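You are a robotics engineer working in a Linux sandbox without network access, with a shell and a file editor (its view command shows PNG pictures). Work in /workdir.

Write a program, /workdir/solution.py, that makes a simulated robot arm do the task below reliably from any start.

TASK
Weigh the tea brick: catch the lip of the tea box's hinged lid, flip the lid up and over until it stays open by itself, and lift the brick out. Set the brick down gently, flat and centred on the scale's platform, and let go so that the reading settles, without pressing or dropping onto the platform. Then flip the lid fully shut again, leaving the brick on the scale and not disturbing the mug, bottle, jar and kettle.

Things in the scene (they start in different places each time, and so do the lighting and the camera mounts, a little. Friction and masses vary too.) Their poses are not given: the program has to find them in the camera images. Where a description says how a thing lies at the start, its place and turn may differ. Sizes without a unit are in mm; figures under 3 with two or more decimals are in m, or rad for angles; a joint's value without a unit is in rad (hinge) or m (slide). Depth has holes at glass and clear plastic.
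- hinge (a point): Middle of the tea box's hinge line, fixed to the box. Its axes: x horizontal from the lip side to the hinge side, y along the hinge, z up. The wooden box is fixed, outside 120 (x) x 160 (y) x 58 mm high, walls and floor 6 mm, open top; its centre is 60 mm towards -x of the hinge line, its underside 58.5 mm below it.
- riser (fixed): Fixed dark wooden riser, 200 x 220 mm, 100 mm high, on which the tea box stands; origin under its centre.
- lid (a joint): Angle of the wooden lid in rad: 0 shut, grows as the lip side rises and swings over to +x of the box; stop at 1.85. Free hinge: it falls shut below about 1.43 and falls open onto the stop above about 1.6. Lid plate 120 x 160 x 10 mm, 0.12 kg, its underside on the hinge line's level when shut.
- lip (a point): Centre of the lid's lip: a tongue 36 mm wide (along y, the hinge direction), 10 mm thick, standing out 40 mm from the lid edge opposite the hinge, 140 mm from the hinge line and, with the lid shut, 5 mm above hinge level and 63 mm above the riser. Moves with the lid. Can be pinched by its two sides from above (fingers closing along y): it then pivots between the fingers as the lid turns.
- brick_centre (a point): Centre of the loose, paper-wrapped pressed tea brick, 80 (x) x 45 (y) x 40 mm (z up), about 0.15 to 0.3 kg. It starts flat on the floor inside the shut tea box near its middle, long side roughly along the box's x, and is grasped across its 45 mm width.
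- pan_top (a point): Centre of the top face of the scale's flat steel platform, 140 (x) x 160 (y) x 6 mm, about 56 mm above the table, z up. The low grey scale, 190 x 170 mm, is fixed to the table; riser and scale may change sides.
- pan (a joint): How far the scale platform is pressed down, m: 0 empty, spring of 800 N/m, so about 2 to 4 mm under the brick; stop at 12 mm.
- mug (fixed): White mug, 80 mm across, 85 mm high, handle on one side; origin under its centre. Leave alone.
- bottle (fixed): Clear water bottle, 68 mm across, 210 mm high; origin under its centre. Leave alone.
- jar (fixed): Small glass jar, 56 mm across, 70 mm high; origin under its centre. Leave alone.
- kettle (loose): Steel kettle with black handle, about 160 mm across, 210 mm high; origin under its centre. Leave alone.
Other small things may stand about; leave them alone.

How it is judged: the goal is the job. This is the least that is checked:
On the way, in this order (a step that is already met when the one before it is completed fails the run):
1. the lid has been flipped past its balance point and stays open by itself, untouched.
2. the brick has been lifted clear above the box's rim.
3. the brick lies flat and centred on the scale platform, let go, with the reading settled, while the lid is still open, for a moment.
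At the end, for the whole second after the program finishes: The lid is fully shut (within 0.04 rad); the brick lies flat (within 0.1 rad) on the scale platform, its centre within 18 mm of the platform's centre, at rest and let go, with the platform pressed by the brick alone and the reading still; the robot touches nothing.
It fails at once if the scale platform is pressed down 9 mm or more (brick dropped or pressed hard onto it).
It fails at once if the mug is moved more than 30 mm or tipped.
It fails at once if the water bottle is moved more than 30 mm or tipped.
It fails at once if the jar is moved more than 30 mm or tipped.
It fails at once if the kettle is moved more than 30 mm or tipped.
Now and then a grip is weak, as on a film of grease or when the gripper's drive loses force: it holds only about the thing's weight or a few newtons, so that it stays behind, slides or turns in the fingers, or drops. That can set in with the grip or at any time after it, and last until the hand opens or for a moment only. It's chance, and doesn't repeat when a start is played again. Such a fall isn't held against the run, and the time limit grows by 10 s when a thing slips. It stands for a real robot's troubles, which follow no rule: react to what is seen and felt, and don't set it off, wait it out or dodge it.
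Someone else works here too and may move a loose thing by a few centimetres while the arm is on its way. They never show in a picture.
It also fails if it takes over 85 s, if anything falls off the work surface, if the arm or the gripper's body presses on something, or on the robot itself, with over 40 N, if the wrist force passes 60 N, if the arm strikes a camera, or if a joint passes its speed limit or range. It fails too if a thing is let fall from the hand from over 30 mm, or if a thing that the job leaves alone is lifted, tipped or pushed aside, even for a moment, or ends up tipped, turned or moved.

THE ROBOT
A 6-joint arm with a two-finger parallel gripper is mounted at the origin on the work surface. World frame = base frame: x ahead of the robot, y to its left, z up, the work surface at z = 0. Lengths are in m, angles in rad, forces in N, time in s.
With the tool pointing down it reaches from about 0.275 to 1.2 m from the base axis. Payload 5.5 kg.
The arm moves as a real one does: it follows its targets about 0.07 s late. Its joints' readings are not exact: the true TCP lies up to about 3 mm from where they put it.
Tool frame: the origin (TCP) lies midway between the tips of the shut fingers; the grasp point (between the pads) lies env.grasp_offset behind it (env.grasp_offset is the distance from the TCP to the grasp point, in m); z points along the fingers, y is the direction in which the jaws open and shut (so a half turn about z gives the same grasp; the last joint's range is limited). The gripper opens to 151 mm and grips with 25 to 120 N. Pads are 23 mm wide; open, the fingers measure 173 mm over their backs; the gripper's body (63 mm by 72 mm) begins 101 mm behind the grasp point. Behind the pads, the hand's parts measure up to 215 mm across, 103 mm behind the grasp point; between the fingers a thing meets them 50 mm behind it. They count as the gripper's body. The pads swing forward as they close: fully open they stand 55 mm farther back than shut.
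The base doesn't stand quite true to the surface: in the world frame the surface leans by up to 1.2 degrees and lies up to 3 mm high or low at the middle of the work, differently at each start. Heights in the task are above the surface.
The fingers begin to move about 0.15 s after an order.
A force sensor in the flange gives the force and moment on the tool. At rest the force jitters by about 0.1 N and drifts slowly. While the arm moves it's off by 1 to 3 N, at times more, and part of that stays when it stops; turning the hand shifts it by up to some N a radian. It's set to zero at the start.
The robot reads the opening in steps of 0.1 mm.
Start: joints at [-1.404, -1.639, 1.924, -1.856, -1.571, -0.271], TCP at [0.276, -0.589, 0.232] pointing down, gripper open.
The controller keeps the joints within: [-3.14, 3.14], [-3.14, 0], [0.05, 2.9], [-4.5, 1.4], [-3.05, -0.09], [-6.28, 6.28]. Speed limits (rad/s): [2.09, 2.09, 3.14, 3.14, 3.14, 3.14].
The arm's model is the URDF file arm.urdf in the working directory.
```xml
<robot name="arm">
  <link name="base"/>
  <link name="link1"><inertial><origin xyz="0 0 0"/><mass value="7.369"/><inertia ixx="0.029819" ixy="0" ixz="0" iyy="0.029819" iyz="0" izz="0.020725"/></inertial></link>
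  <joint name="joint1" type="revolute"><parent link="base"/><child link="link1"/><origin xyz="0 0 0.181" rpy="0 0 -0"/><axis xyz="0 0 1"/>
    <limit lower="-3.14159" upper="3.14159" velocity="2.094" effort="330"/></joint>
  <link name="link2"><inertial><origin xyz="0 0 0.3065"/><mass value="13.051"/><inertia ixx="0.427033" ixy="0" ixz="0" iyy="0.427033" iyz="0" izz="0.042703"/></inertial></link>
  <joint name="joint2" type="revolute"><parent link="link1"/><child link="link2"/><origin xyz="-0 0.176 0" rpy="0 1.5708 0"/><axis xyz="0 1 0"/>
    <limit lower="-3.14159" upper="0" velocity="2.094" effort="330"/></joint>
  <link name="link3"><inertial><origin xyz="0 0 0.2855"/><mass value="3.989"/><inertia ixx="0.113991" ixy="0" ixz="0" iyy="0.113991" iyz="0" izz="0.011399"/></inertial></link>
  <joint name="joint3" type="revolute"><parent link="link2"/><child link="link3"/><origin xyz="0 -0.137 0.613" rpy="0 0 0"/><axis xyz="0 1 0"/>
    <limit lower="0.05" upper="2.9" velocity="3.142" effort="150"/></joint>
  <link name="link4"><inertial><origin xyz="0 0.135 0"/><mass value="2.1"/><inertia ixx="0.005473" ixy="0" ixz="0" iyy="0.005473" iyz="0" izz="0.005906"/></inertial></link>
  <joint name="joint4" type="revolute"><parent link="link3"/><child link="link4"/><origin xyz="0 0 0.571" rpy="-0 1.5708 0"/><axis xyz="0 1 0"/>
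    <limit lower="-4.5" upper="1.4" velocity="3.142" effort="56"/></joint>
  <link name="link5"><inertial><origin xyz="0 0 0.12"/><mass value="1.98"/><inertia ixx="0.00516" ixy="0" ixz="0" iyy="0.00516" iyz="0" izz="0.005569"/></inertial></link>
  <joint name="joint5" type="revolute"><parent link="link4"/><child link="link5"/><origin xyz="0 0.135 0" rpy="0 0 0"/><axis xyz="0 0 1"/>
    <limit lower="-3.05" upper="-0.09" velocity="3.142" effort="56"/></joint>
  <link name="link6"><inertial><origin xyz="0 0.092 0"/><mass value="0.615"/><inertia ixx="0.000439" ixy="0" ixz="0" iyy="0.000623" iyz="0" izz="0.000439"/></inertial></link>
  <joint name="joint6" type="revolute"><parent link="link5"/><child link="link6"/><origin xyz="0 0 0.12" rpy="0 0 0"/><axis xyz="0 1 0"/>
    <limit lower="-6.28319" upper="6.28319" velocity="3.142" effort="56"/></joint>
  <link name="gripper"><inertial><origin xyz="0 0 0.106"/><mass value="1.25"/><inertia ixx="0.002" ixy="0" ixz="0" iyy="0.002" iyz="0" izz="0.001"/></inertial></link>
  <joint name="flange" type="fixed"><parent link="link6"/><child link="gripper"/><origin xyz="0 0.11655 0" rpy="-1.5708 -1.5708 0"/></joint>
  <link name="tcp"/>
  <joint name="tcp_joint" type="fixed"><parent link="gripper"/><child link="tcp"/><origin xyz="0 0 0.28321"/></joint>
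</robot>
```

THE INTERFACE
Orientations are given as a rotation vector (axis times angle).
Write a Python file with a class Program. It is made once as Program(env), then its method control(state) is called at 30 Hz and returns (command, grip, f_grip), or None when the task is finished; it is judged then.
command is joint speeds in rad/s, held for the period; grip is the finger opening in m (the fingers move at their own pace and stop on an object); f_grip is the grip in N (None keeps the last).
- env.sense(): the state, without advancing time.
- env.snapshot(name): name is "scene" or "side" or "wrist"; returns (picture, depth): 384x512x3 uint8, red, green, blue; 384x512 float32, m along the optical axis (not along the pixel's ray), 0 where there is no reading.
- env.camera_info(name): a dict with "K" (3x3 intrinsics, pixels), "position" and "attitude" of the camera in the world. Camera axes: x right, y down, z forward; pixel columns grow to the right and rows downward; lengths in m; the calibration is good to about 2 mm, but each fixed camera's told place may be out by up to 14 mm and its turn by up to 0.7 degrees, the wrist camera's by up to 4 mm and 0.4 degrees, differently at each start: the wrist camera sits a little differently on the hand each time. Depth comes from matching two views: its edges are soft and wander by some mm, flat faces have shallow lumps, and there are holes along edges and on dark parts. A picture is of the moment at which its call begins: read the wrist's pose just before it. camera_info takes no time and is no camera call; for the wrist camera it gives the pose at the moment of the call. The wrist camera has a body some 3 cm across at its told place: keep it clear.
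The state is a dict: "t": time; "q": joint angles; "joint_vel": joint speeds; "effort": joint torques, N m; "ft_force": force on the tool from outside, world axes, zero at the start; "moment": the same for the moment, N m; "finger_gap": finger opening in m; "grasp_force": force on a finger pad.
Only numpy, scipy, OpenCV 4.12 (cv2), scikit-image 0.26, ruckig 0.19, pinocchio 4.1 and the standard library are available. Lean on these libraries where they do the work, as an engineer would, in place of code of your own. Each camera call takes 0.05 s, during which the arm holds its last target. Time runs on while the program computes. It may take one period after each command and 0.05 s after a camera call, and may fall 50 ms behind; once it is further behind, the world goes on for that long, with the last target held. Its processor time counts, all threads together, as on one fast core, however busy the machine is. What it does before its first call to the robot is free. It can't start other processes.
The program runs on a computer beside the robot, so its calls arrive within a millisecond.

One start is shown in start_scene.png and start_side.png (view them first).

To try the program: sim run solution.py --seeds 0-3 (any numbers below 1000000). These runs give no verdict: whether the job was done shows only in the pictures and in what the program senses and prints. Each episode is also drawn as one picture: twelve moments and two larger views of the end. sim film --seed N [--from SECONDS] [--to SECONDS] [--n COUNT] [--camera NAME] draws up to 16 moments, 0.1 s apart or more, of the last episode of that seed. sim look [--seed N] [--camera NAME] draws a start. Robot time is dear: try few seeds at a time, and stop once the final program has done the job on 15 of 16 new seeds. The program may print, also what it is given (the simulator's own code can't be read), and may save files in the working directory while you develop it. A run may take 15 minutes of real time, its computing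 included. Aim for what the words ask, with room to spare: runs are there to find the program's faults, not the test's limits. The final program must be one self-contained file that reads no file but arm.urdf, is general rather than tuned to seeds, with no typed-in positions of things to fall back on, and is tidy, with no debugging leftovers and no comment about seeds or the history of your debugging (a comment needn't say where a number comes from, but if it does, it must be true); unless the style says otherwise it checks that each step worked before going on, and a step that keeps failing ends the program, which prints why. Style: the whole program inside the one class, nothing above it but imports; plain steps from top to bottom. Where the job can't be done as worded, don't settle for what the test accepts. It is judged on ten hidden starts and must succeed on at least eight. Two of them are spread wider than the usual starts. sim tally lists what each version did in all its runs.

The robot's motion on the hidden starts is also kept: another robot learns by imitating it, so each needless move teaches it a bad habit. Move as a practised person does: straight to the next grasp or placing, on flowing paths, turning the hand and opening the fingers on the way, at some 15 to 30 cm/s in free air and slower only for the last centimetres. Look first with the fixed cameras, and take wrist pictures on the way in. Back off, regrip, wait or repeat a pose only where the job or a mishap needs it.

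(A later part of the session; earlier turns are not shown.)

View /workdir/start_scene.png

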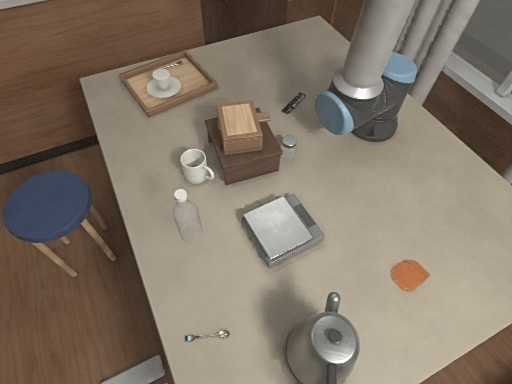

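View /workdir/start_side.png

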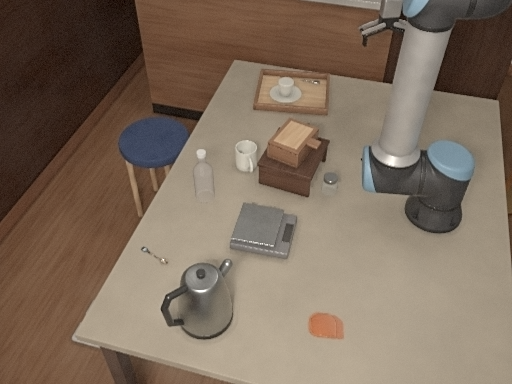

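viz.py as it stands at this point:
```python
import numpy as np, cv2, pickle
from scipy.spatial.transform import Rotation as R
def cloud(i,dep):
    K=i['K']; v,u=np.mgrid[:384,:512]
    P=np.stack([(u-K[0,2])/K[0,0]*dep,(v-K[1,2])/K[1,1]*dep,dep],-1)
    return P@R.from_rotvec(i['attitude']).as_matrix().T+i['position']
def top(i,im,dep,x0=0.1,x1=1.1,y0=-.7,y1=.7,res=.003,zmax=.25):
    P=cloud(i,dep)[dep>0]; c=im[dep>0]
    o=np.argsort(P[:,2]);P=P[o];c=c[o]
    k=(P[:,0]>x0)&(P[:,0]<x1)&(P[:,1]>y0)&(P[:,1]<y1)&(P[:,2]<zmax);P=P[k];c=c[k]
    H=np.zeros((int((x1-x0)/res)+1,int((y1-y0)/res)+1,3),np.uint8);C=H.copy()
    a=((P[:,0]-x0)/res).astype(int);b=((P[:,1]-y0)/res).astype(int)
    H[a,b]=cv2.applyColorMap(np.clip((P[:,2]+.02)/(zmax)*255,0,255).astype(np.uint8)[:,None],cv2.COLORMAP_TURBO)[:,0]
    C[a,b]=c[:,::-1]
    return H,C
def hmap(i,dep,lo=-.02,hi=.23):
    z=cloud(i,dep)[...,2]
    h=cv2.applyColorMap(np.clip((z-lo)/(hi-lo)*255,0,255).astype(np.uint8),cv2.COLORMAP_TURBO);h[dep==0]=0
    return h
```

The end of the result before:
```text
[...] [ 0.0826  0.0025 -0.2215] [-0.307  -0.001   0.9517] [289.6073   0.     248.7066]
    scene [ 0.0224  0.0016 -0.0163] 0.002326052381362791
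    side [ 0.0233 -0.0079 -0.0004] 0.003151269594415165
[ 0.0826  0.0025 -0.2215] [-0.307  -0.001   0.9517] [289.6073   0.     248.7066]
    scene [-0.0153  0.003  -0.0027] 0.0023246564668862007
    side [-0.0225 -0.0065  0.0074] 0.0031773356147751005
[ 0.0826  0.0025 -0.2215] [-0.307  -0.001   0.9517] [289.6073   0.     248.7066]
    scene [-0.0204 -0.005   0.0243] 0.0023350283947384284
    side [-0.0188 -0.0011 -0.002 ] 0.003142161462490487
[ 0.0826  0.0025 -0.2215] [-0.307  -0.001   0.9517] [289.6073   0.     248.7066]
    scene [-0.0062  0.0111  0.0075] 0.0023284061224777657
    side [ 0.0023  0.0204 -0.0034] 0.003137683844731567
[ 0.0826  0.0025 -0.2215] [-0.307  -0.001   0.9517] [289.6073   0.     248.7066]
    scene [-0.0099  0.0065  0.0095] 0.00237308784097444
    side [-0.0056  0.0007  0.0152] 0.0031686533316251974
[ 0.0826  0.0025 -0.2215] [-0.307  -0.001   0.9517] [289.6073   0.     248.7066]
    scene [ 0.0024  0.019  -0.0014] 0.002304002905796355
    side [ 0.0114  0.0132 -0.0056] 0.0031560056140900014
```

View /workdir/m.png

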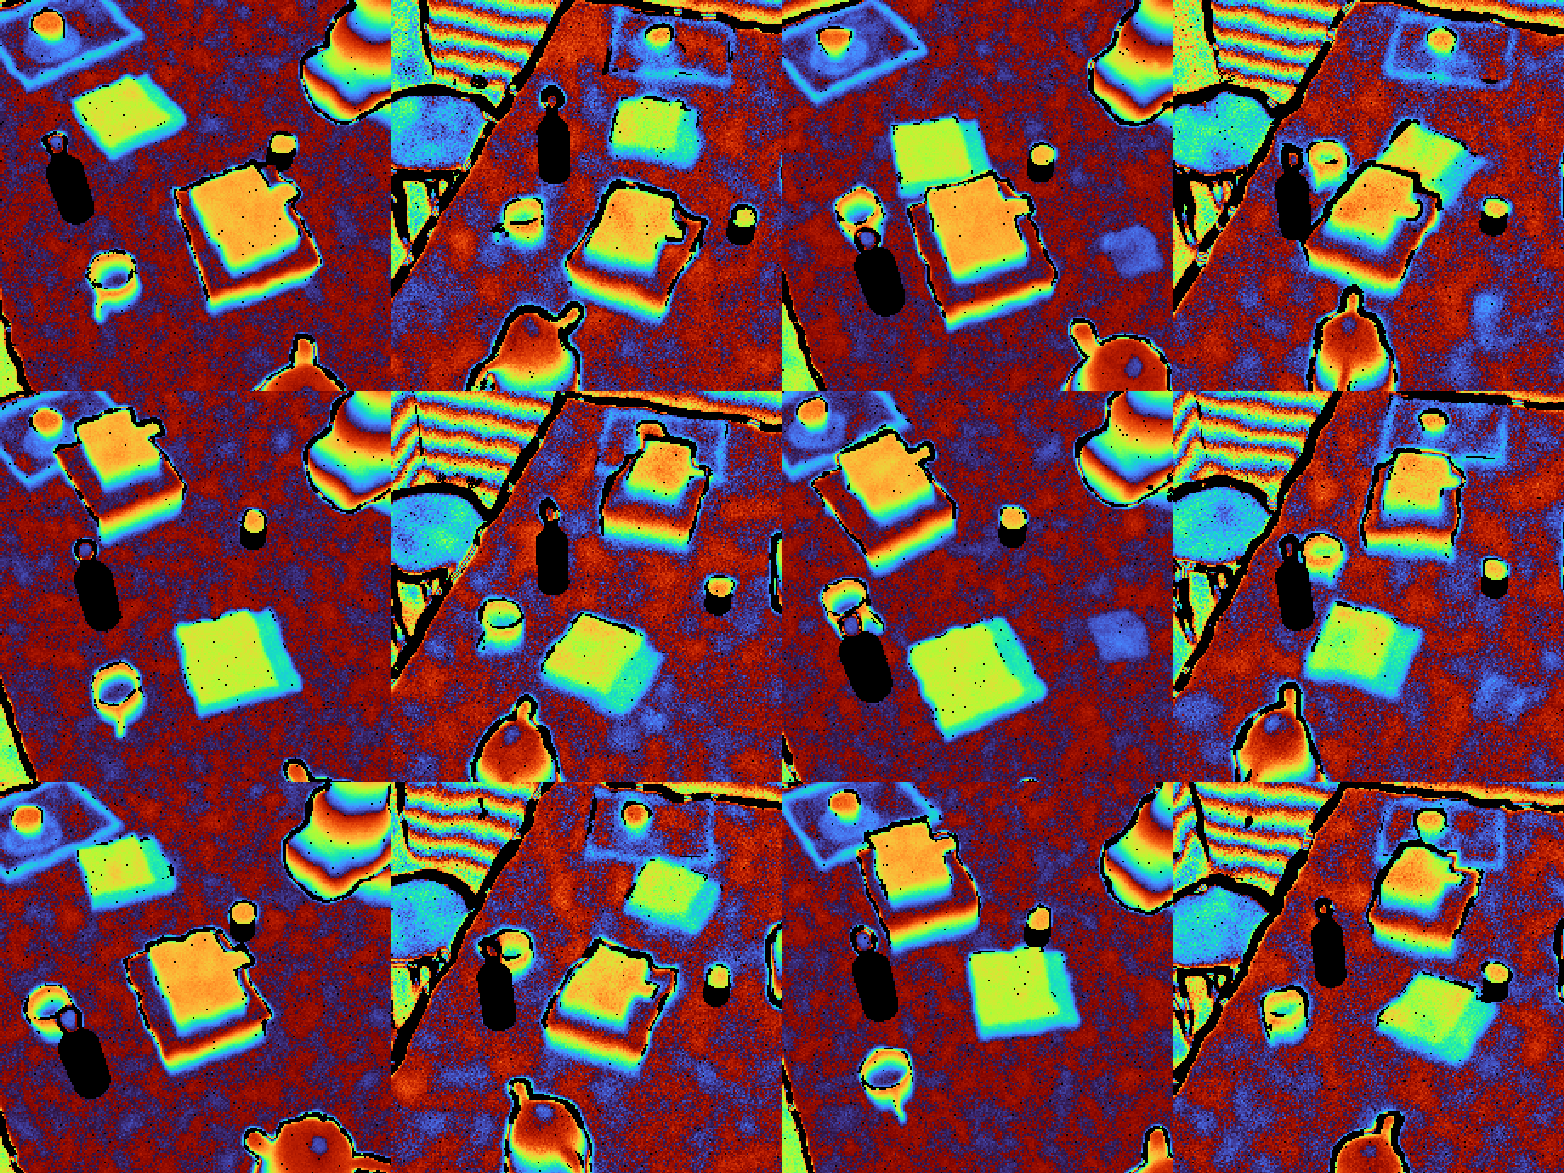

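```bash
cd /workdir; cat > probe2.py <<'E'
import numpy as np, pickle, glob, cv2, pinocchio as pin
from scipy.spatial.transform import Rotation as R
class Program:
    def __init__(s, env):
        s.env=env; s.m=pin.buildModelFromUrdf('arm.urdf');s.d=s.m.createData();s.f=s.m.getFrameId('tcp')
        s.g=s.run(); s.grip=.151; s.log=[]; s.pics=[]
    def control(s,st):
        s.st=st; return next(s.g,None)
    def fk(s,q):
        pin.framesForwardKinematics(s.m,s.d,q); return s.d.oMf[s.f].copy()
    def snap(s,n='wrist'):
        i=s.env.camera_info(n); st=s.env.sense(); s.pics.append((n,i)+tuple(s.env.snapshot(n))+(st,)); return s.pics[-1]
    def move(s,goal,T,shot=None):
        a=s.p.copy();N=int(T*30)
        for k in range(1,N+1):
            u=k/N;u=u**3*(10-15*u+6*u*u); s.p=a+(goal-a)*u
            Rm=R.from_euler('ZYX',s.p[3:]).as_matrix()@np.diag([1,-1,-1.]); q=s.q.copy()
            for _ in range(3):
                T_=s.fk(q);J=pin.computeFrameJacobian(s.m,s.d,q,s.f,pin.LOCAL_WORLD_ALIGNED)
                q=q+np.linalg.solve(J,np.r_[s.p[:3]-T_.translation,pin.log3(Rm@T_.rotation.T)])
            v=(q-s.q)*30; s.log.append((s.st,s.q.copy())); s.q=q
            if k==shot: s.snap()
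            yield v,s.grip,25
    def run(s):
        s.q=s.st['q'].copy(); s.p=np.r_[s.fk(s.q).translation,np.radians(-64.916),0,0]
        n,i,im,dep,_=s.snap('scene')
        K=i['K']; v,u=np.mgrid[:384,:512]
        P=np.stack([(u-K[0,2])/K[0,0]*dep,(v-K[1,2])/K[1,1]*dep,dep],-1)@R.from_rotvec(i['attitude']).as_matrix().T+i['position']
        k_=(dep>0)&(abs(P[...,2])<.05)&(P[...,0]>.2)&(P[...,0]<.9)&(abs(P[...,1])<.6)
        Q=P[k_][::10];A=np.c_[Q[:,:2],np.ones(len(Q))];w=np.ones(len(Q),bool)
        for tol in(.02,.01,.006,.006):
            c=np.linalg.lstsq(A[w],Q[w,2],rcond=None)[0];w=abs(A@c-Q[:,2])<tol
        h=P[...,2]-P[...,:2]@c[:2]-c[2]
        def blob(z):
            m=((abs(h-z)<.008)&(dep>0)&(P[...,0]>.25)&(P[...,0]<.9)&(abs(P[...,1])<.6)).astype(np.uint8)
            return P[np.unravel_index(cv2.distanceTransform(m,2,3).argmax(),m.shape)]
        b=blob(.168);sc=blob(.056);print(b,sc)
        s.grip=.07
        yield from s.move(np.r_[b[0]-.08,b[1],.30,0,-.21,0],3.5,60)
        yield from s.move(s.p.copy(),.5); s.snap(); s.snap('scene'); s.snap('side')
        yield from s.move(np.r_[b[0]-.08,b[1],.22,0,-.21,0],1)
        for g in(.07,.045,.036,0,.1,.151):
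            s.grip=g
            yield from s.move(s.p.copy(),1.3); s.snap()
        s.grip=.045
        yield from s.move(np.r_[sc[0],sc[1],.28,0,-.21,0],2.5); s.snap()
        yield from s.move(np.r_[sc[0],sc[1],.15,0,-.21,0],1.5); s.snap(); s.snap('scene'); s.snap('side')
        pickle.dump((s.log,s.pics),open('data/p2_%02d.pkl'%len(glob.glob('data/p2_*')),'wb'))
E
sim run probe2.py --seeds 0-1
cat > t2.py <<'E'
from viz import *
import pinocchio as pin
np.set_printoptions(precision=4,suppress=True,linewidth=200)
log,pics=pickle.load(open('data/p2_00.pkl','rb'))
for st,q in log[54:70]+log[100:124:3]: print(round(st['t'],3),st['q']-q,st['joint_vel'][0],st['ft_force'])
print([(round(st['t'],2),round(st['finger_gap'],4)) for st,q in log[185:200]+log[340:390:2]])
w=[p for p in pics if p[0]=='wrist']
im=[p[2][...,::-1] for p in w]+[hmap(w[k][1],w[k][3]) for k in(2,-1)]
cv2.imwrite('m.png',np.vstack([np.hstack(im[i:i+3]) for i in range(0,12,3)]))
E
python3 t2.py
```

View /workdir/m.png

```text
seed 0: ran (18.85 s)
  peaks (forces smoothed over 0.04 s; joint_speed as a share of its limit): {'wrist_N': 7.95, 'joint_speed': 0.61}
  printed:
    [0.50087833 0.24763651 0.18530827] [ 0.58900204 -0.19426654  0.05611613]
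seed 1: ran (18.85 s)
  peaks (forces smoothed over 0.04 s; joint_speed as a share of its limit): {'wrist_N': 4.65, 'joint_speed': 0.33}
  printed:
    [ 0.58508266 -0.13539543  0.15498899] [0.62154301 0.25476286 0.04411549]
seed 0 drawn, picture: /workdir/pics/film_10_0.png
seed 1 drawn, picture: /workdir/pics/film_10_1.png
2 run
1.85 [-0.0599  0.0251 -0.006  -0.0119 -0.0007 -0.0213] 0.9053549615114004 [-2.7431 -0.9301 -1.3732]
1.883 [-0.0632  0.0224 -0.005  -0.0101 -0.0002 -0.0246] 0.9572778399687552 [-3.2633 -0.9723 -1.2502]
1.917 [-0.0664  0.0196 -0.004  -0.0082  0.0004 -0.0278] 1.0102241713607683 [-2.7265 -0.6547 -0.3059]
1.95 [-0.0694  0.0166 -0.003  -0.006   0.0008 -0.031 ] 1.0597801141844865 [-2.4396 -0.484  -1.5598]
1.983 [-0.0723  0.0136 -0.0021 -0.0038  0.0015 -0.034 ] 1.1050409530190366 [-4.0113 -1.197  -0.925 ]
2.017 [-0.0748  0.0105 -0.0013 -0.0015  0.0022 -0.0368] 1.1485891089921383 [-4.2779 -0.7678 -0.6395]
2.1 [-0.0462  0.0025 -0.0001  0.0012  0.0023 -0.0247] 0.46547353933734215 [-6.5054 -4.9915  0.3964]
2.133 [-0.0665  0.0027  0.0004  0.003   0.0029 -0.0361] 0.8387957703523596 [-5.531  -7.3997 -1.3537]
2.167 [-0.0764  0.0013  0.0012  0.0051  0.0036 -0.0416] 1.0961943436082877 [-5.3682 -4.0912 -1.9598]
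2.2 [-0.0805 -0.0011  0.0019  0.0071  0.0043 -0.0441] 1.216632813482072 [-6.2404 -2.1465 -0.9969]
2.233 [-0.0818 -0.0038  0.0025  0.009   0.0049 -0.0453] 1.2658872455634795 [-4.977  -0.5401 -0.6514]
2.267 [-0.0819 -0.0065  0.0032  0.0107  0.0054 -0.0459] 1.2818447170187872 [-5.1776 -0.3204 -0.0774]
2.3 [-0.0812 -0.0088  0.0038  0.0121  0.0058 -0.0459] 1.2832417421702793 [-5.0219  0.4205 -0.2147]
2.333 [-0.0799 -0.011   0.0043  0.0134  0.0061 -0.0455] 1.2708666222518652 [-4.4699  0.7093 -1.0014]
2.367 [-0.0783 -0.0128  0.0049  0.0144  0.0063 -0.0447] 1.2509371159825788 [-5.7928 -0.9136 -1.6579]
2.4 [-0.0763 -0.0144  0.0054  0.0152  0.0064 -0.0435] 1.225210404488545 [-5.052  -0.8937 -1.9115]
3.433 [-0.0031 -0.0017  0.0009  0.0012  0.0004 -0.0013] 0.061251674955628055 [-6.6376 -2.3262 -1.2168]
3.533 [-0.0009 -0.0005  0.0003  0.0004  0.0001 -0.0004] 0.022561357545084898 [-6.5197 -1.8695 -1.4011]
3.633 [ 0.  0.  0.  0.  0. -0.] 0.0012687492707719092 [-6.9172 -2.4744 -1.6757]
3.733 [ 0. -0. -0.  0.  0.  0.] 0.0018570166347435155 [-6.6831 -2.4164 -1.5323]
3.833 [ 0. -0. -0. -0. -0.  0.] 0.0005810815906180006 [-6.8284 -2.6905 -1.3917]
3.933 [ 0. -0. -0. -0.  0.  0.] 0.0002826008366222434 [-6.8124 -2.5249 -1.7968]
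4.033 [ 0. -0. -0.  0.  0.  0.] 0.001211207897571172 [-6.92   -2.4297 -1.3081]
4.283 [ 0.     -0.     -0.0001  0.0001 -0.      0.    ] 0.001114629443748277 [-6.7216 -2.5095 -1.6309]
[(6.42, 0.07), (6.45, 0.07), (6.48, 0.07), (6.52, 0.07), (6.55, 0.07), (6.63, 0.07), (6.67, 0.07), (6.7, 0.07), (6.73, 0.07), (6.77, 0.0685), (6.8, 0.0637), (6.83, 0.0584), (6.87, 0.053), (6.9, 0.0477), (6.93, 0.0452), (11.78, 0.1), (11.85, 0.1), (11.92, 0.1), (12.03, 0.1), (12.1, 0.1), (12.17, 0.1015), (12.23, 0.1117), (12.3, 0.1222), (12.37, 0.1324), (12.43, 0.1411), (12.5, 0.1482), (12.57, 0.1508), (12.63, 0.1508), (12.7, 0.1508), (12.77, 0.1508), (12.83, 0.1508), (12.9, 0.1508), (12.97, 0.1508), (13.03, 0.1508), (13.1, 0.1508), (13.17, 0.1508), (13.23, 0.1508), (13.3, 0.1508), (13.42, 0.1508), (13.48, 0.1508)]
```

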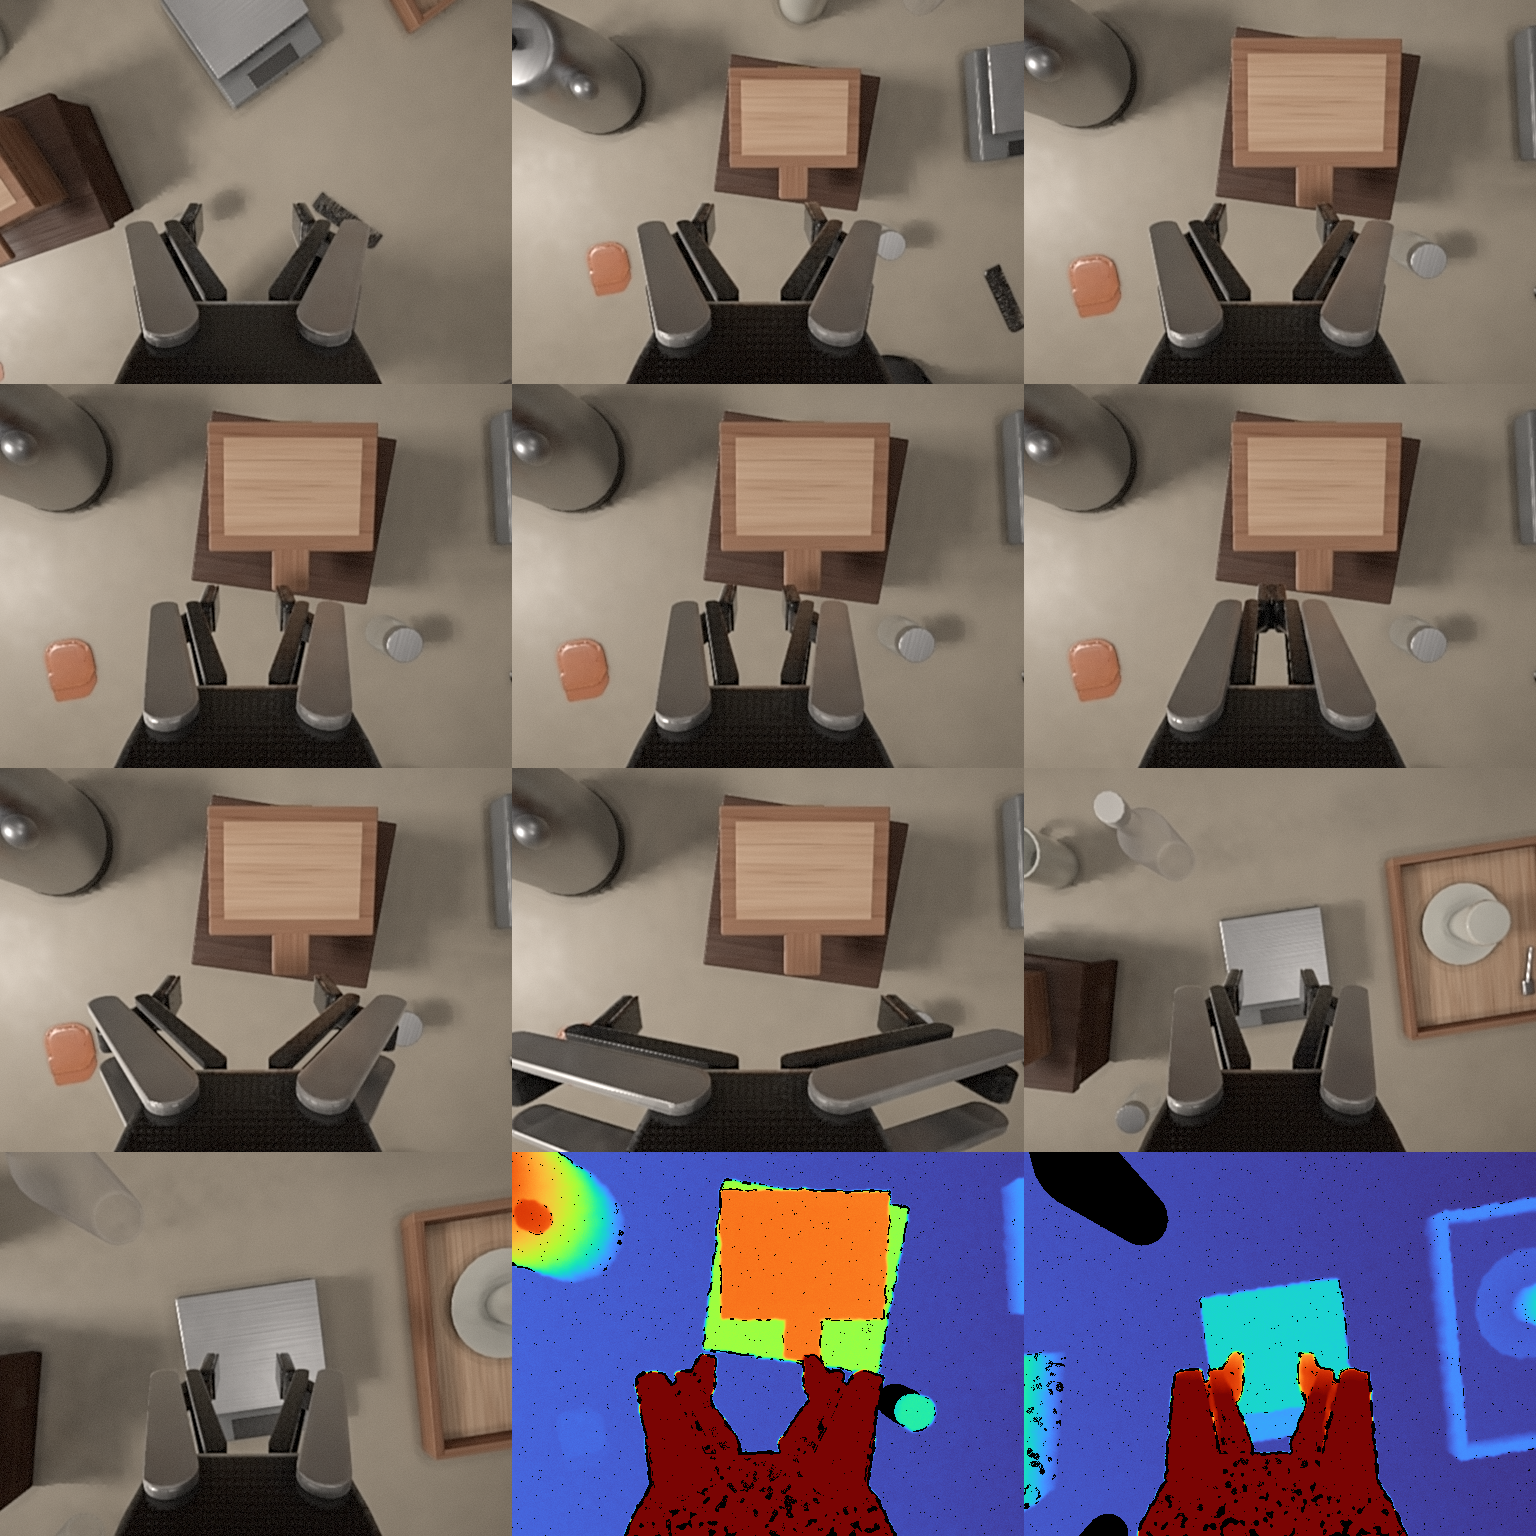

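```bash
cd /workdir; cat > t3.py <<'E'
from viz import *
import pinocchio as pin
np.set_printoptions(precision=1,suppress=True,linewidth=200)
m=pin.buildModelFromUrdf('arm.urdf');dt=m.createData();f=m.getFrameId('tcp')
rows=[]
for fn in('00','01'):
  log,pics=pickle.load(open(f'data/p2_{fn}.pkl','rb'))
  w=[p for p in pics if p[0]=='wrist'];r=[];r2=[]
  for k in(6,5,4,3,7):
    n,i,im,dep,st=w[k]
    pin.framesForwardKinematics(m,dt,st['q']);T=dt.oMf[f]
    ok=(dep>0)&(dep<.24)
    P=(cloud(i,dep)[ok]-T.translation)@T.rotation*1000;c=im[ok]
    for rr,ax in((r,1),(r2,0)):
      C=np.full((400,320,3),255,np.uint8)
      for g in range(-200,200,10):
        col=(200,200,200) if g%50 else(0,0,255)
        cv2.line(C,(160+2*g,0),(160+2*g,400),col);cv2.line(C,(0,340+2*g),(400,340+2*g),col)
      a=(340+2*P[:,2]).astype(int);b=(160+2*P[:,ax]).astype(int);q=(a>=0)&(a<400)&(b>=0)&(b<320)
      C[a[q],b[q]]=c[q]; cv2.putText(C,'%.0f'%(st['finger_gap']*1e3),(5,390),0,.7,0);rr.append(C)
  rows+=[np.hstack(r),np.hstack(r2)]
cv2.imwrite('m.png',np.vstack(rows[:3]))
E
python3 t3.py
```

View /workdir/m.png

View /workdir/pics/film_10_0.png

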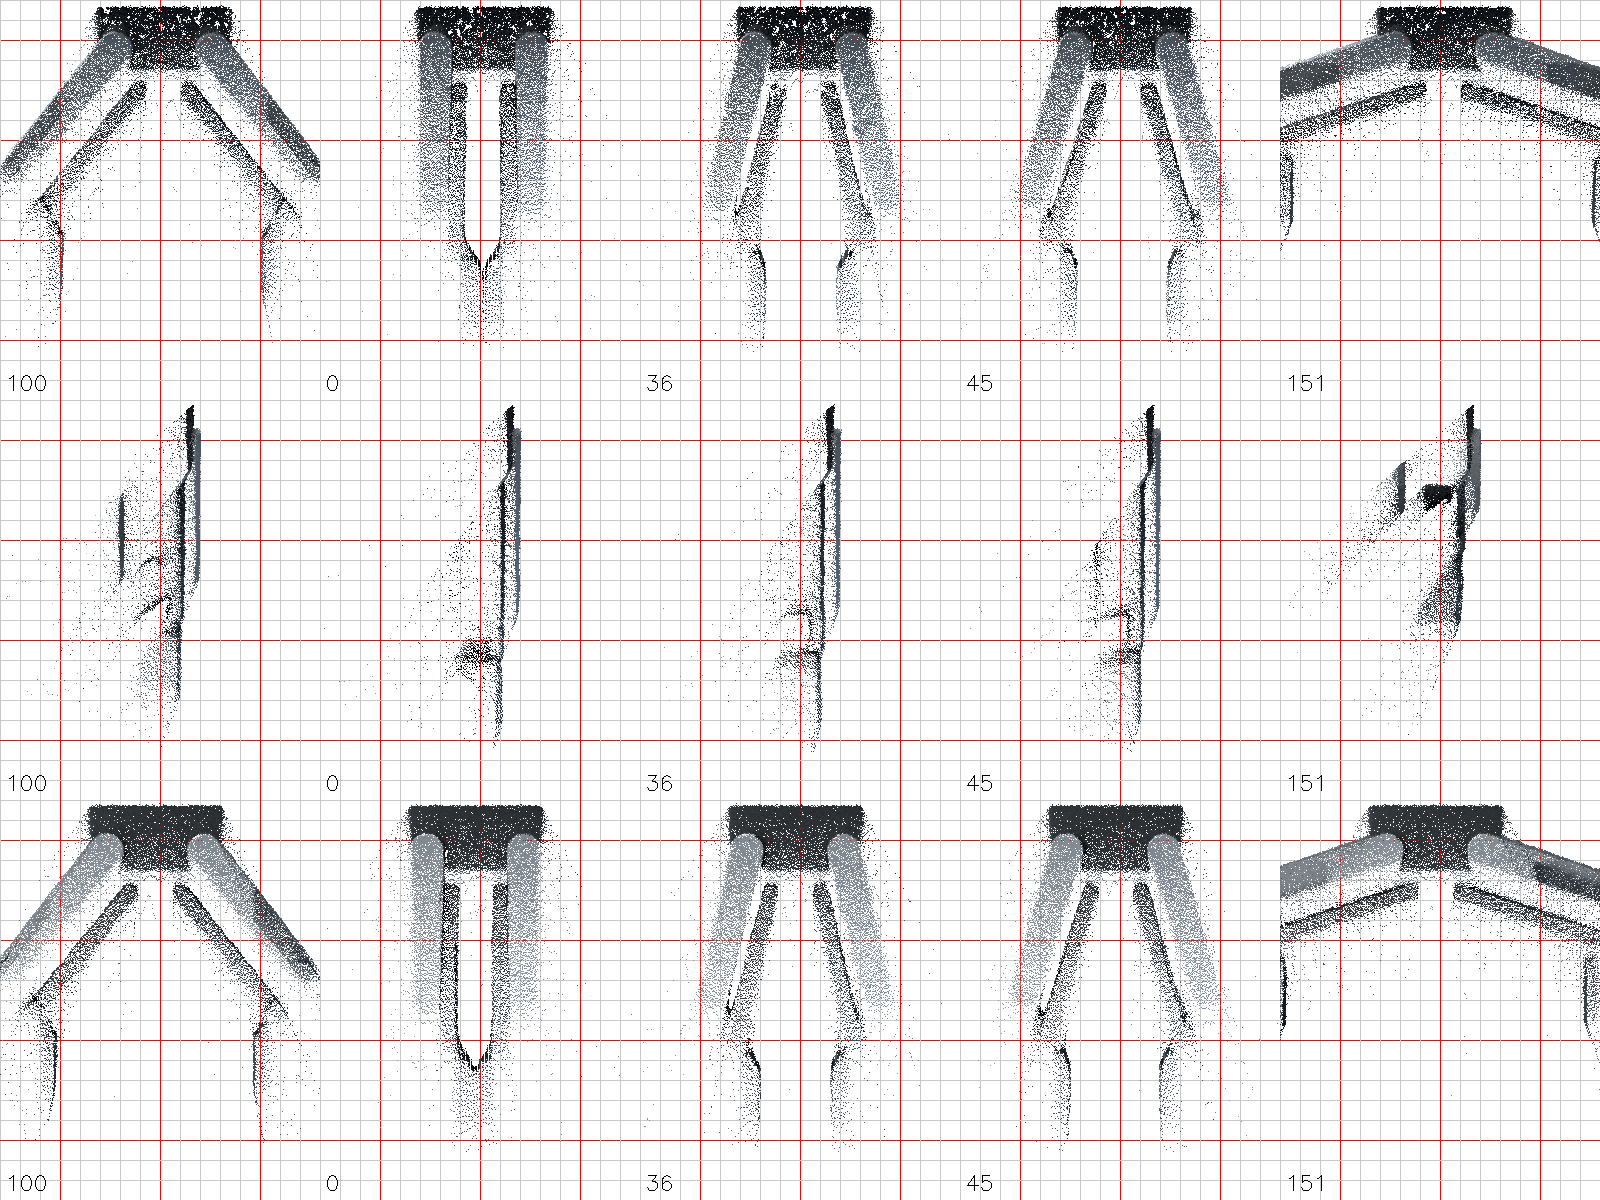

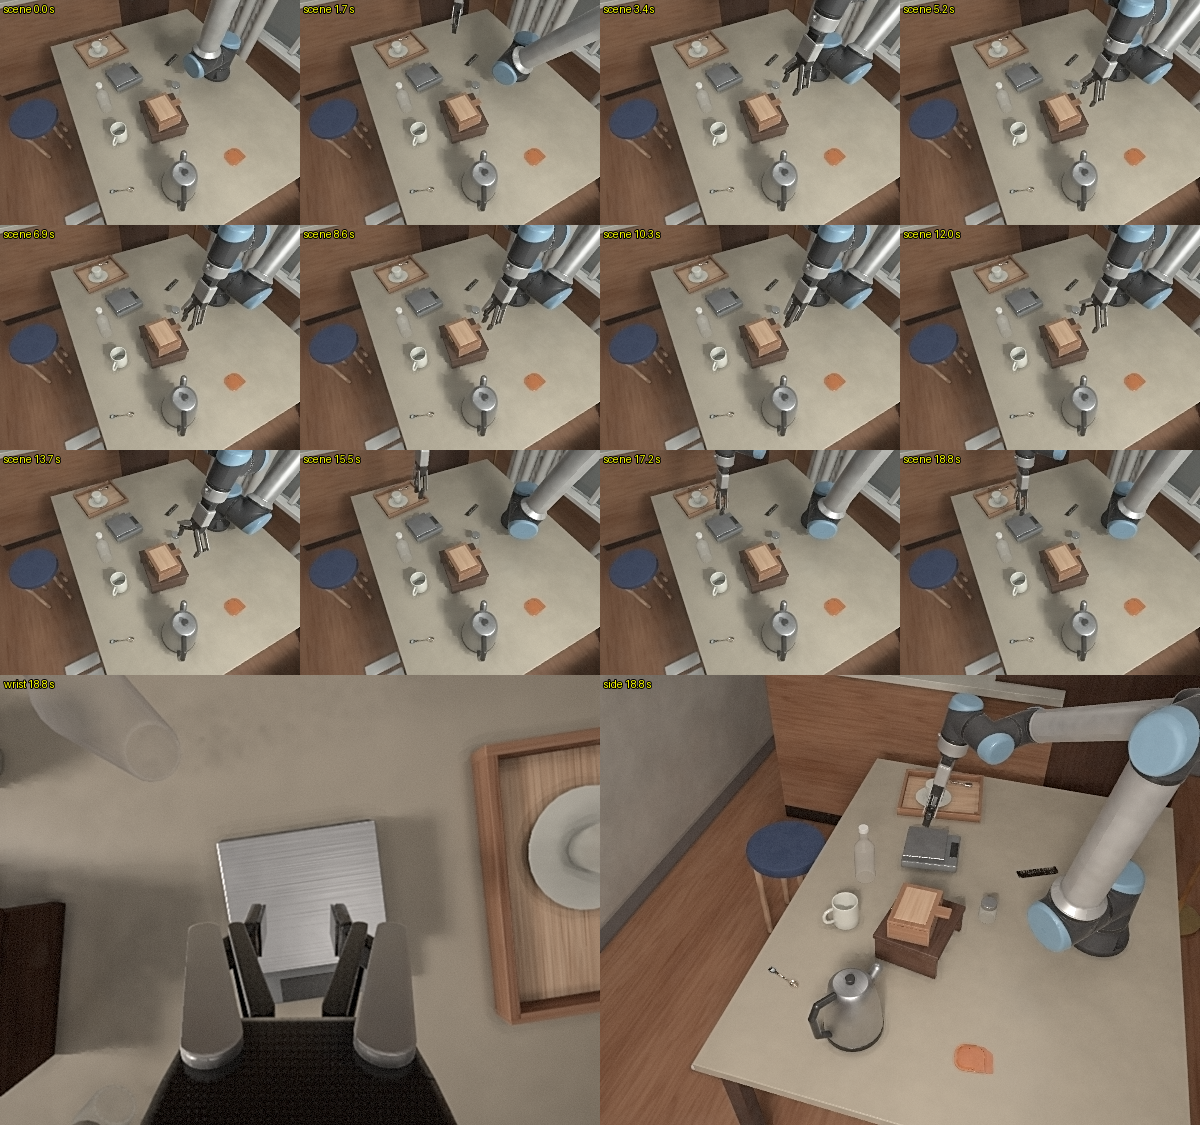

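```bash
cd /workdir; cat > draft.py <<'E'
from types import SimpleNamespace

import cv2
import numpy as np
import pinocchio as pin
import ruckig
from scipy.spatial.transform import Rotation


class Program:
    DT = 1 / 30
    DOWN = np.diag([1.0, -1.0, -1.0])
    LINK = 0.0793
    FAST, TURN_RADIUS = 0.28, 0.25
    LID_TOP, PAN_TOP = 0.1685, 0.056
    LID = np.array([(0, -.08), (0, .08), (-.12, .08), (-.12, .018), (-.16, .018), (-.16, -.018), (-.12, -.018), (-.12, -.08)])
    PAN = np.array([(.07, -.08), (.07, .08), (-.07, .08), (-.07, -.08)])

    def __init__(self, env):
        self.env = env
        self.model = pin.buildModelFromUrdf("arm.urdf")
        self.data = self.model.createData()
        self.tcp = self.model.getFrameId("tcp")
        self.steps = self.job()
        self.table = pin.SE3.Identity()
        self.camera_shift = 0

    def control(self, state):
        self.state = state
        return next(self.steps, None)

    def job(self):
        self.q = self.state["q"].copy()
        self.pose = self.pose_of(self.forward(self.q))
        self.goal = self.pose.copy()
        self.strokes = []
        self.opening, self.force = 0.062, 25
        self.survey()
        self.go(self.lip_pose(0, 0.09), self.FAST)
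        yield from self.run(0.45)
        view = self.wrist_view(True)
        self.hinge, s = self.find(view, self.LID, self.LID_TOP, self.hinge_guess, 0.03, 0.2, -0.01)
        print(s, self.hinge_guess, self.pose_of(self.hinge))
        self.go(self.lip_pose(0), 0.15)
        yield from self.run()
        yield from self.wait(0.1)
        self.zero = self.state["ft_force"].copy()
        self.opening = 0.02
        yield from self.wait(0.55, True)
        self.stroke(lambda u: self.lip_pose(1.82 * u), 1.82 * 0.147, 0.16)
        yield from self.run(0, True)
        yield from self.wait(0.1, True)
        self.opening = 0.07
        yield from self.wait(0.3)
        self.go(self.hand_pose(self.hinge, (-0.06, 0, 0.08), 0.21, 0.045), 0.2)
        yield from self.run(0.3)
        self.wrist_view()
        self.go(self.hand_pose(self.hinge, (-0.06, 0, 0.02), 0.21, 0.045), 0.2)
        yield from self.run()
        self.wrist_view();self.view('scene');self.view('side')
        self.go(self.hand_pose(self.hinge, (-0.06, 0, -0.04), 0.21, 0.045), 0.1)
        yield from self.run()
        self.opening, self.force = 0.02, 50
        yield from self.wait(0.6)
        self.go(self.hand_pose(self.hinge, (-0.06, 0, 0.06), 0.21, 0.045), 0.2)
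        yield from self.run()
        self.wrist_view()
        self.go(self.hand_pose(self.pan, (0, 0, 0.16), 0.21, 0.045), 0.25)
        yield from self.run(0.7)
        self.wrist_view()
        yield from self.run()
        view = self.wrist_view()
        self.pan, s = self.find(view, self.PAN, self.PAN_TOP, self.pan_guess, 0.03, 0.2)
        print(s, self.pan_guess, self.pose_of(self.pan))
        self.go(self.hand_pose(self.pan, (0, 0, 0.03), 0.21, 0.045), 0.15)
        yield from self.run()
        self.wrist_view()
        self.go(self.hand_pose(self.pan, (0, 0, 0.010), 0.21, 0.045), 0.015)
        yield from self.run()
        yield from self.wait(0.3)
        self.opening = 0.07
        yield from self.wait(0.4)
        self.go(self.hand_pose(self.pan, (0, 0, 0.12), 0.21, 0.045), 0.15)
        yield from self.run()
        self.wrist_view();self.view('scene');self.view('side')

    # motion
    def forward(self, q):
        pin.framesForwardKinematics(self.model, self.data, q)
        return self.data.oMf[self.tcp].copy()

    def pose_of(self, hand):
        return np.r_[hand.translation, pin.rpy.matrixToRpy(hand.rotation @ self.DOWN)]

    def hand_pose(self, frame, tip, lean, gap):
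        turn = pin.rpy.rpyToMatrix(0, -lean, 0) @ self.DOWN
        swing = self.LINK - np.sqrt(self.LINK ** 2 - gap ** 2 / 4)
        return self.pose_of(frame * pin.SE3(turn, np.asarray(tip, float) + swing * turn[:, 2]))

    def lip_pose(self, angle, above=0.0):
        pivot = pin.rpy.rpyToMatrix(0, angle, 0) @ (-0.147, 0, 0.005)
        return self.hand_pose(self.hinge, pivot + (0, 0, above - 0.013), 0, 0.036)

    def stroke(self, path, length, speed):
        ask, timing = ruckig.InputParameter(1), ruckig.Trajectory(1)
        length = max(length, 1e-4)
        ask.target_position = [1.0]
        ask.max_velocity, ask.max_acceleration, ask.max_jerk = [speed / length], [0.7 / length], [4.0 / length]
        ruckig.Ruckig(1).calculate(ask, timing)
        self.strokes.append(SimpleNamespace(path=path, timing=timing, t=0.0, last=path(0)))
        self.goal = self.goal + path(1) - path(0)

    def go(self, pose, speed):
        step = pose - self.goal
        self.stroke(lambda u: u * step, max(np.linalg.norm(step[:3]), self.TURN_RADIUS * np.linalg.norm(step[3:])), speed)

    def tick(self, comply=False):
        for s in self.strokes:
            s.t = min(s.t + self.DT, s.timing.duration)
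            now = s.path(s.timing.at_time(s.t)[0][0])
            self.pose, s.last = self.pose + now - s.last, now
        self.strokes = [s for s in self.strokes if s.t < s.timing.duration]
        if comply:
            f = self.state["ft_force"] - self.zero
            give = np.r_[0.0003 * self.DT * (f - np.clip(f, -2, 2)), 0, 0, 0]
            self.pose, self.goal = self.pose + give, self.goal + give
        turn, q = pin.rpy.rpyToMatrix(self.pose[3:]) @ self.DOWN, self.q.copy()
        for _ in range(2):
            hand = self.forward(q)
            jac = pin.computeFrameJacobian(self.model, self.data, q, self.tcp, pin.LOCAL_WORLD_ALIGNED)
            q += np.linalg.solve(jac, np.r_[self.pose[:3] - hand.translation, pin.log3(turn @ hand.rotation.T)])
        speeds, self.q = (q - self.q) / self.DT, q
        return speeds, self.opening, self.force

    def run(self, early=0.0, comply=False):
        while any(s.timing.duration - s.t > early for s in self.strokes):
            yield self.tick(comply)

    def wait(self, seconds, comply=False):
        for _ in range(round(seconds / self.DT)):
            yield self.tick(comply)

    # vision
    def view(self, name):
        info = self.env.camera_info(name)
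        picture, depth = self.env.snapshot(name)
        return SimpleNamespace(picture=picture, depth=depth, K=info["K"], camera=pin.SE3(pin.exp3(info["attitude"]), info["position"]))

    @staticmethod
    def cloud(view, frame):
        K, camera = view.K, frame.actInv(view.camera)
        rows, cols = np.indices(view.depth.shape, np.float32)
        rays = (camera.rotation @ np.linalg.inv(K)).astype(np.float32)
        points = cv2.transform(cv2.merge([cols * view.depth, rows * view.depth, view.depth]), np.c_[rays, camera.translation])
        points[view.depth == 0] = np.nan
        return points

    def level(self, view):
        p = self.cloud(view, pin.SE3.Identity())[::5, ::5].reshape(-1, 3).astype(float)
        p = p[(abs(p[:, 2]) < 0.05) & (abs(p[:, 0] - 0.55) < 0.35) & (abs(p[:, 1]) < 0.6)]
        A, plane = np.c_[p[:, :2], np.ones(len(p))], np.array([0, 0, np.median(p[:, 2])])
        for band in (0.02, 0.012, 0.008, 0.005, 0.004, 0.003):
            on = abs(A @ plane - p[:, 2]) < band
            plane = np.linalg.lstsq(A[on], p[on, 2], rcond=None)[0]
        return pin.SE3(pin.exp3(np.array([plane[1], -plane[0], 0])), np.array([0, 0, plane[2]]))

    def wrist_view(self, first=False):
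        view = self.view("wrist")
        if first:
            self.table = self.level(view)
        view.table = self.table
        return view

    def evidence(self, view, height, cell, corner, size):
        z = self.cloud(view, view.table)[..., 2] - height
        seen = (abs(z) < 0.008).astype(np.float32) - (z <= -0.008)
        eye = view.camera.actInv(view.table)
        H = view.K @ np.c_[eye.rotation[:, :2] * cell, eye.act(np.r_[corner, height])]
        return cv2.warpPerspective(seen, H, size, flags=cv2.WARP_INVERSE_MAP | cv2.INTER_LINEAR)

    def fit(self, view, outline, height, guess, reach, turn):
        cell, corner = 0.001, guess[:2] - 0.25
        seen = self.evidence(view, height, cell, corner, (500, 500))
        rim, out = [], []
        for a, b in zip(outline, np.roll(outline, -1, 0)):
            length = np.linalg.norm(b - a); n = int(length / 0.008)
            rim += list(a + np.outer((np.arange(n) + .5) / n, b - a))
            out += n * [np.array([b[1] - a[1], a[0] - b[0]]) / length]
        rim, out = np.array(rim) @ (1, 1j), np.array(out) @ (1, 1j)
        best = np.array(guess, float)
        for margin in (0.010, 0.005, 0.003):
            blurred = cv2.GaussianBlur(seen, None, 0.6 * margin / cell)
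            steps = np.linspace(-1, 1, 11)
            yaws = np.linspace(-turn, turn, max(11, int(turn / 0.05) | 1))
            tries = best + np.stack(np.meshgrid(reach * steps, reach * steps, yaws), -1).reshape(-1, 3)
            score = 0
            for side in (-1, 1):
                p = ((tries[:, :2] - corner) @ (1, 1j))[:, None] + np.exp(1j * tries[:, 2:]) * (rim + side * margin * out)
                score = score - side * cv2.remap(blurred, np.float32(p.real / cell), np.float32(p.imag / cell), cv2.INTER_LINEAR).mean(1) / 2
            best, reach, turn = tries[score.argmax()], reach / 4, min(turn / 3, 0.12)
        return best, score.max()

    def frame(self, place, height):
        return self.table * pin.SE3(pin.rpy.rpyToMatrix(0, 0, place[2]), np.r_[place[:2], height])

    def find(self, view, outline, height, guess, reach, turn, dz=0):
        place, score = self.fit(view, outline, height, guess, reach, turn)
        return self.frame(place, height + dz), score

    def survey(self):
        views = [self.view(n) for n in ("scene", "side")]
        for v in views: v.table = self.level(v)
        res = []
        for outline, height, mid in ((self.LID, self.LID_TOP, -0.06), (self.PAN, self.PAN_TOP, 0)):
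            fits = []
            for v in views:
                corner = np.array([0.2, -0.7])
                seen = self.evidence(v, height, 0.005, corner, (160, 280))
                c = corner + 0.005 * np.array(cv2.minMaxLoc(cv2.blur(seen, (26, 26)))[3])
                place, score = self.fit(v, outline - (mid, 0), height, np.r_[c, 0], 0.03, 1.2)
                place[:2] -= mid * np.array([np.cos(place[2]), np.sin(place[2])])
                fits.append((score, place))
            print(fits)
            res.append(max(fits, key=lambda f: f[0])[1])
        self.hinge_guess, self.pan_guess = res
        self.hinge, self.pan = self.frame(res[0], self.LID_TOP - .01), self.frame(res[1], self.PAN_TOP)
E
cat > t4.py <<'E'
from viz import *
from draft import Program
import time
np.set_printoptions(precision=3,suppress=True,linewidth=200)
class Env:
    def __init__(s,d): s.d=d
    def camera_info(s,n): return s.d[n][0]
    def snapshot(s,n): return s.d[n][1:]
for k in range(8):
    p=Program(Env(pickle.load(open('data/start_%02d.pkl'%k,'rb'))));t=time.process_time();p.survey();print(k,time.process_time()-t)
E
python3 t4.py
```

```text
[(np.float32(0.4081808), array([ 0.571,  0.217, -0.008])), (np.float32(0.21613017), array([ 0.58 ,  0.211, -0.08 ]))]
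[(np.float32(0.46678764), array([ 0.58 , -0.194,  0.133])), (np.float32(0.28491187), array([ 0.585, -0.2  ,  0.149]))]
0 0.5331901379999999
[(np.float32(0.46044844), array([ 0.668,  0.176, -0.165])), (np.float32(0.27566534), array([ 0.699,  0.176, -0.173]))]
[(np.float32(0.47329855), array([ 0.577, -0.091, -0.279])), (np.float32(0.2404668), array([ 0.613, -0.075, -0.33 ]))]
1 0.5613743309999999
[(np.float32(0.36676824), array([ 0.629, -0.262, -0.056])), (np.float32(0.16642518), array([ 0.605, -0.285, -0.245]))]
[(np.float32(0.46731523), array([ 0.577,  0.22 , -0.218])), (np.float32(0.44134885), array([ 0.576,  0.212, -0.226]))]
2 0.5742284290000002
[(np.float32(0.35919964), array([ 0.67 , -0.157,  0.053])), (np.float32(0.23229662), array([ 0.651, -0.172, -0.12 ]))]
[(np.float32(0.5405537), array([ 0.642,  0.226, -0.032])), (np.float32(0.28616658), array([ 0.632,  0.218, -0.016]))]
3 0.5887569460000002
[(np.float32(0.42799354), array([ 0.606,  0.141, -0.157])), (np.float32(0.23492369), array([ 0.612,  0.129, -0.157]))]
[(np.float32(0.379562), array([ 0.521, -0.285, -0.21 ])), (np.float32(0.31304875), array([ 0.524, -0.281, -0.234]))]
4 0.5927049400000004
[(np.float32(0.3448203), array([ 0.664, -0.203, -0.12 ])), (np.float32(0.22537857), array([ 0.65 , -0.194, -0.263]))]
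[(np.float32(0.5303099), array([ 0.512,  0.091, -0.25 ])), (np.float32(0.27939516), array([ 0.513,  0.11 , -0.226]))]
5 0.6047313350000003
[(np.float32(0.36949003), array([ 0.693,  0.128, -0.266])), (np.float32(0.2573918), array([ 0.69 ,  0.141, -0.234]))]
[(np.float32(0.3364798), array([ 0.669, -0.085, -0.037])), (np.float32(0.24251497), array([ 0.65, -0.06, -0.04]))]
6 0.6365431780000002
[(np.float32(0.3436052), array([ 0.485, -0.225, -0.202])), (np.float32(0.20523015), array([ 0.513, -0.21 , -0.133]))]
[(np.float32(0.54641), array([0.55 , 0.319, 0.21 ])), (np.float32(0.2980738), array([0.57 , 0.323, 0.149]))]
7 0.6045079439999999
```

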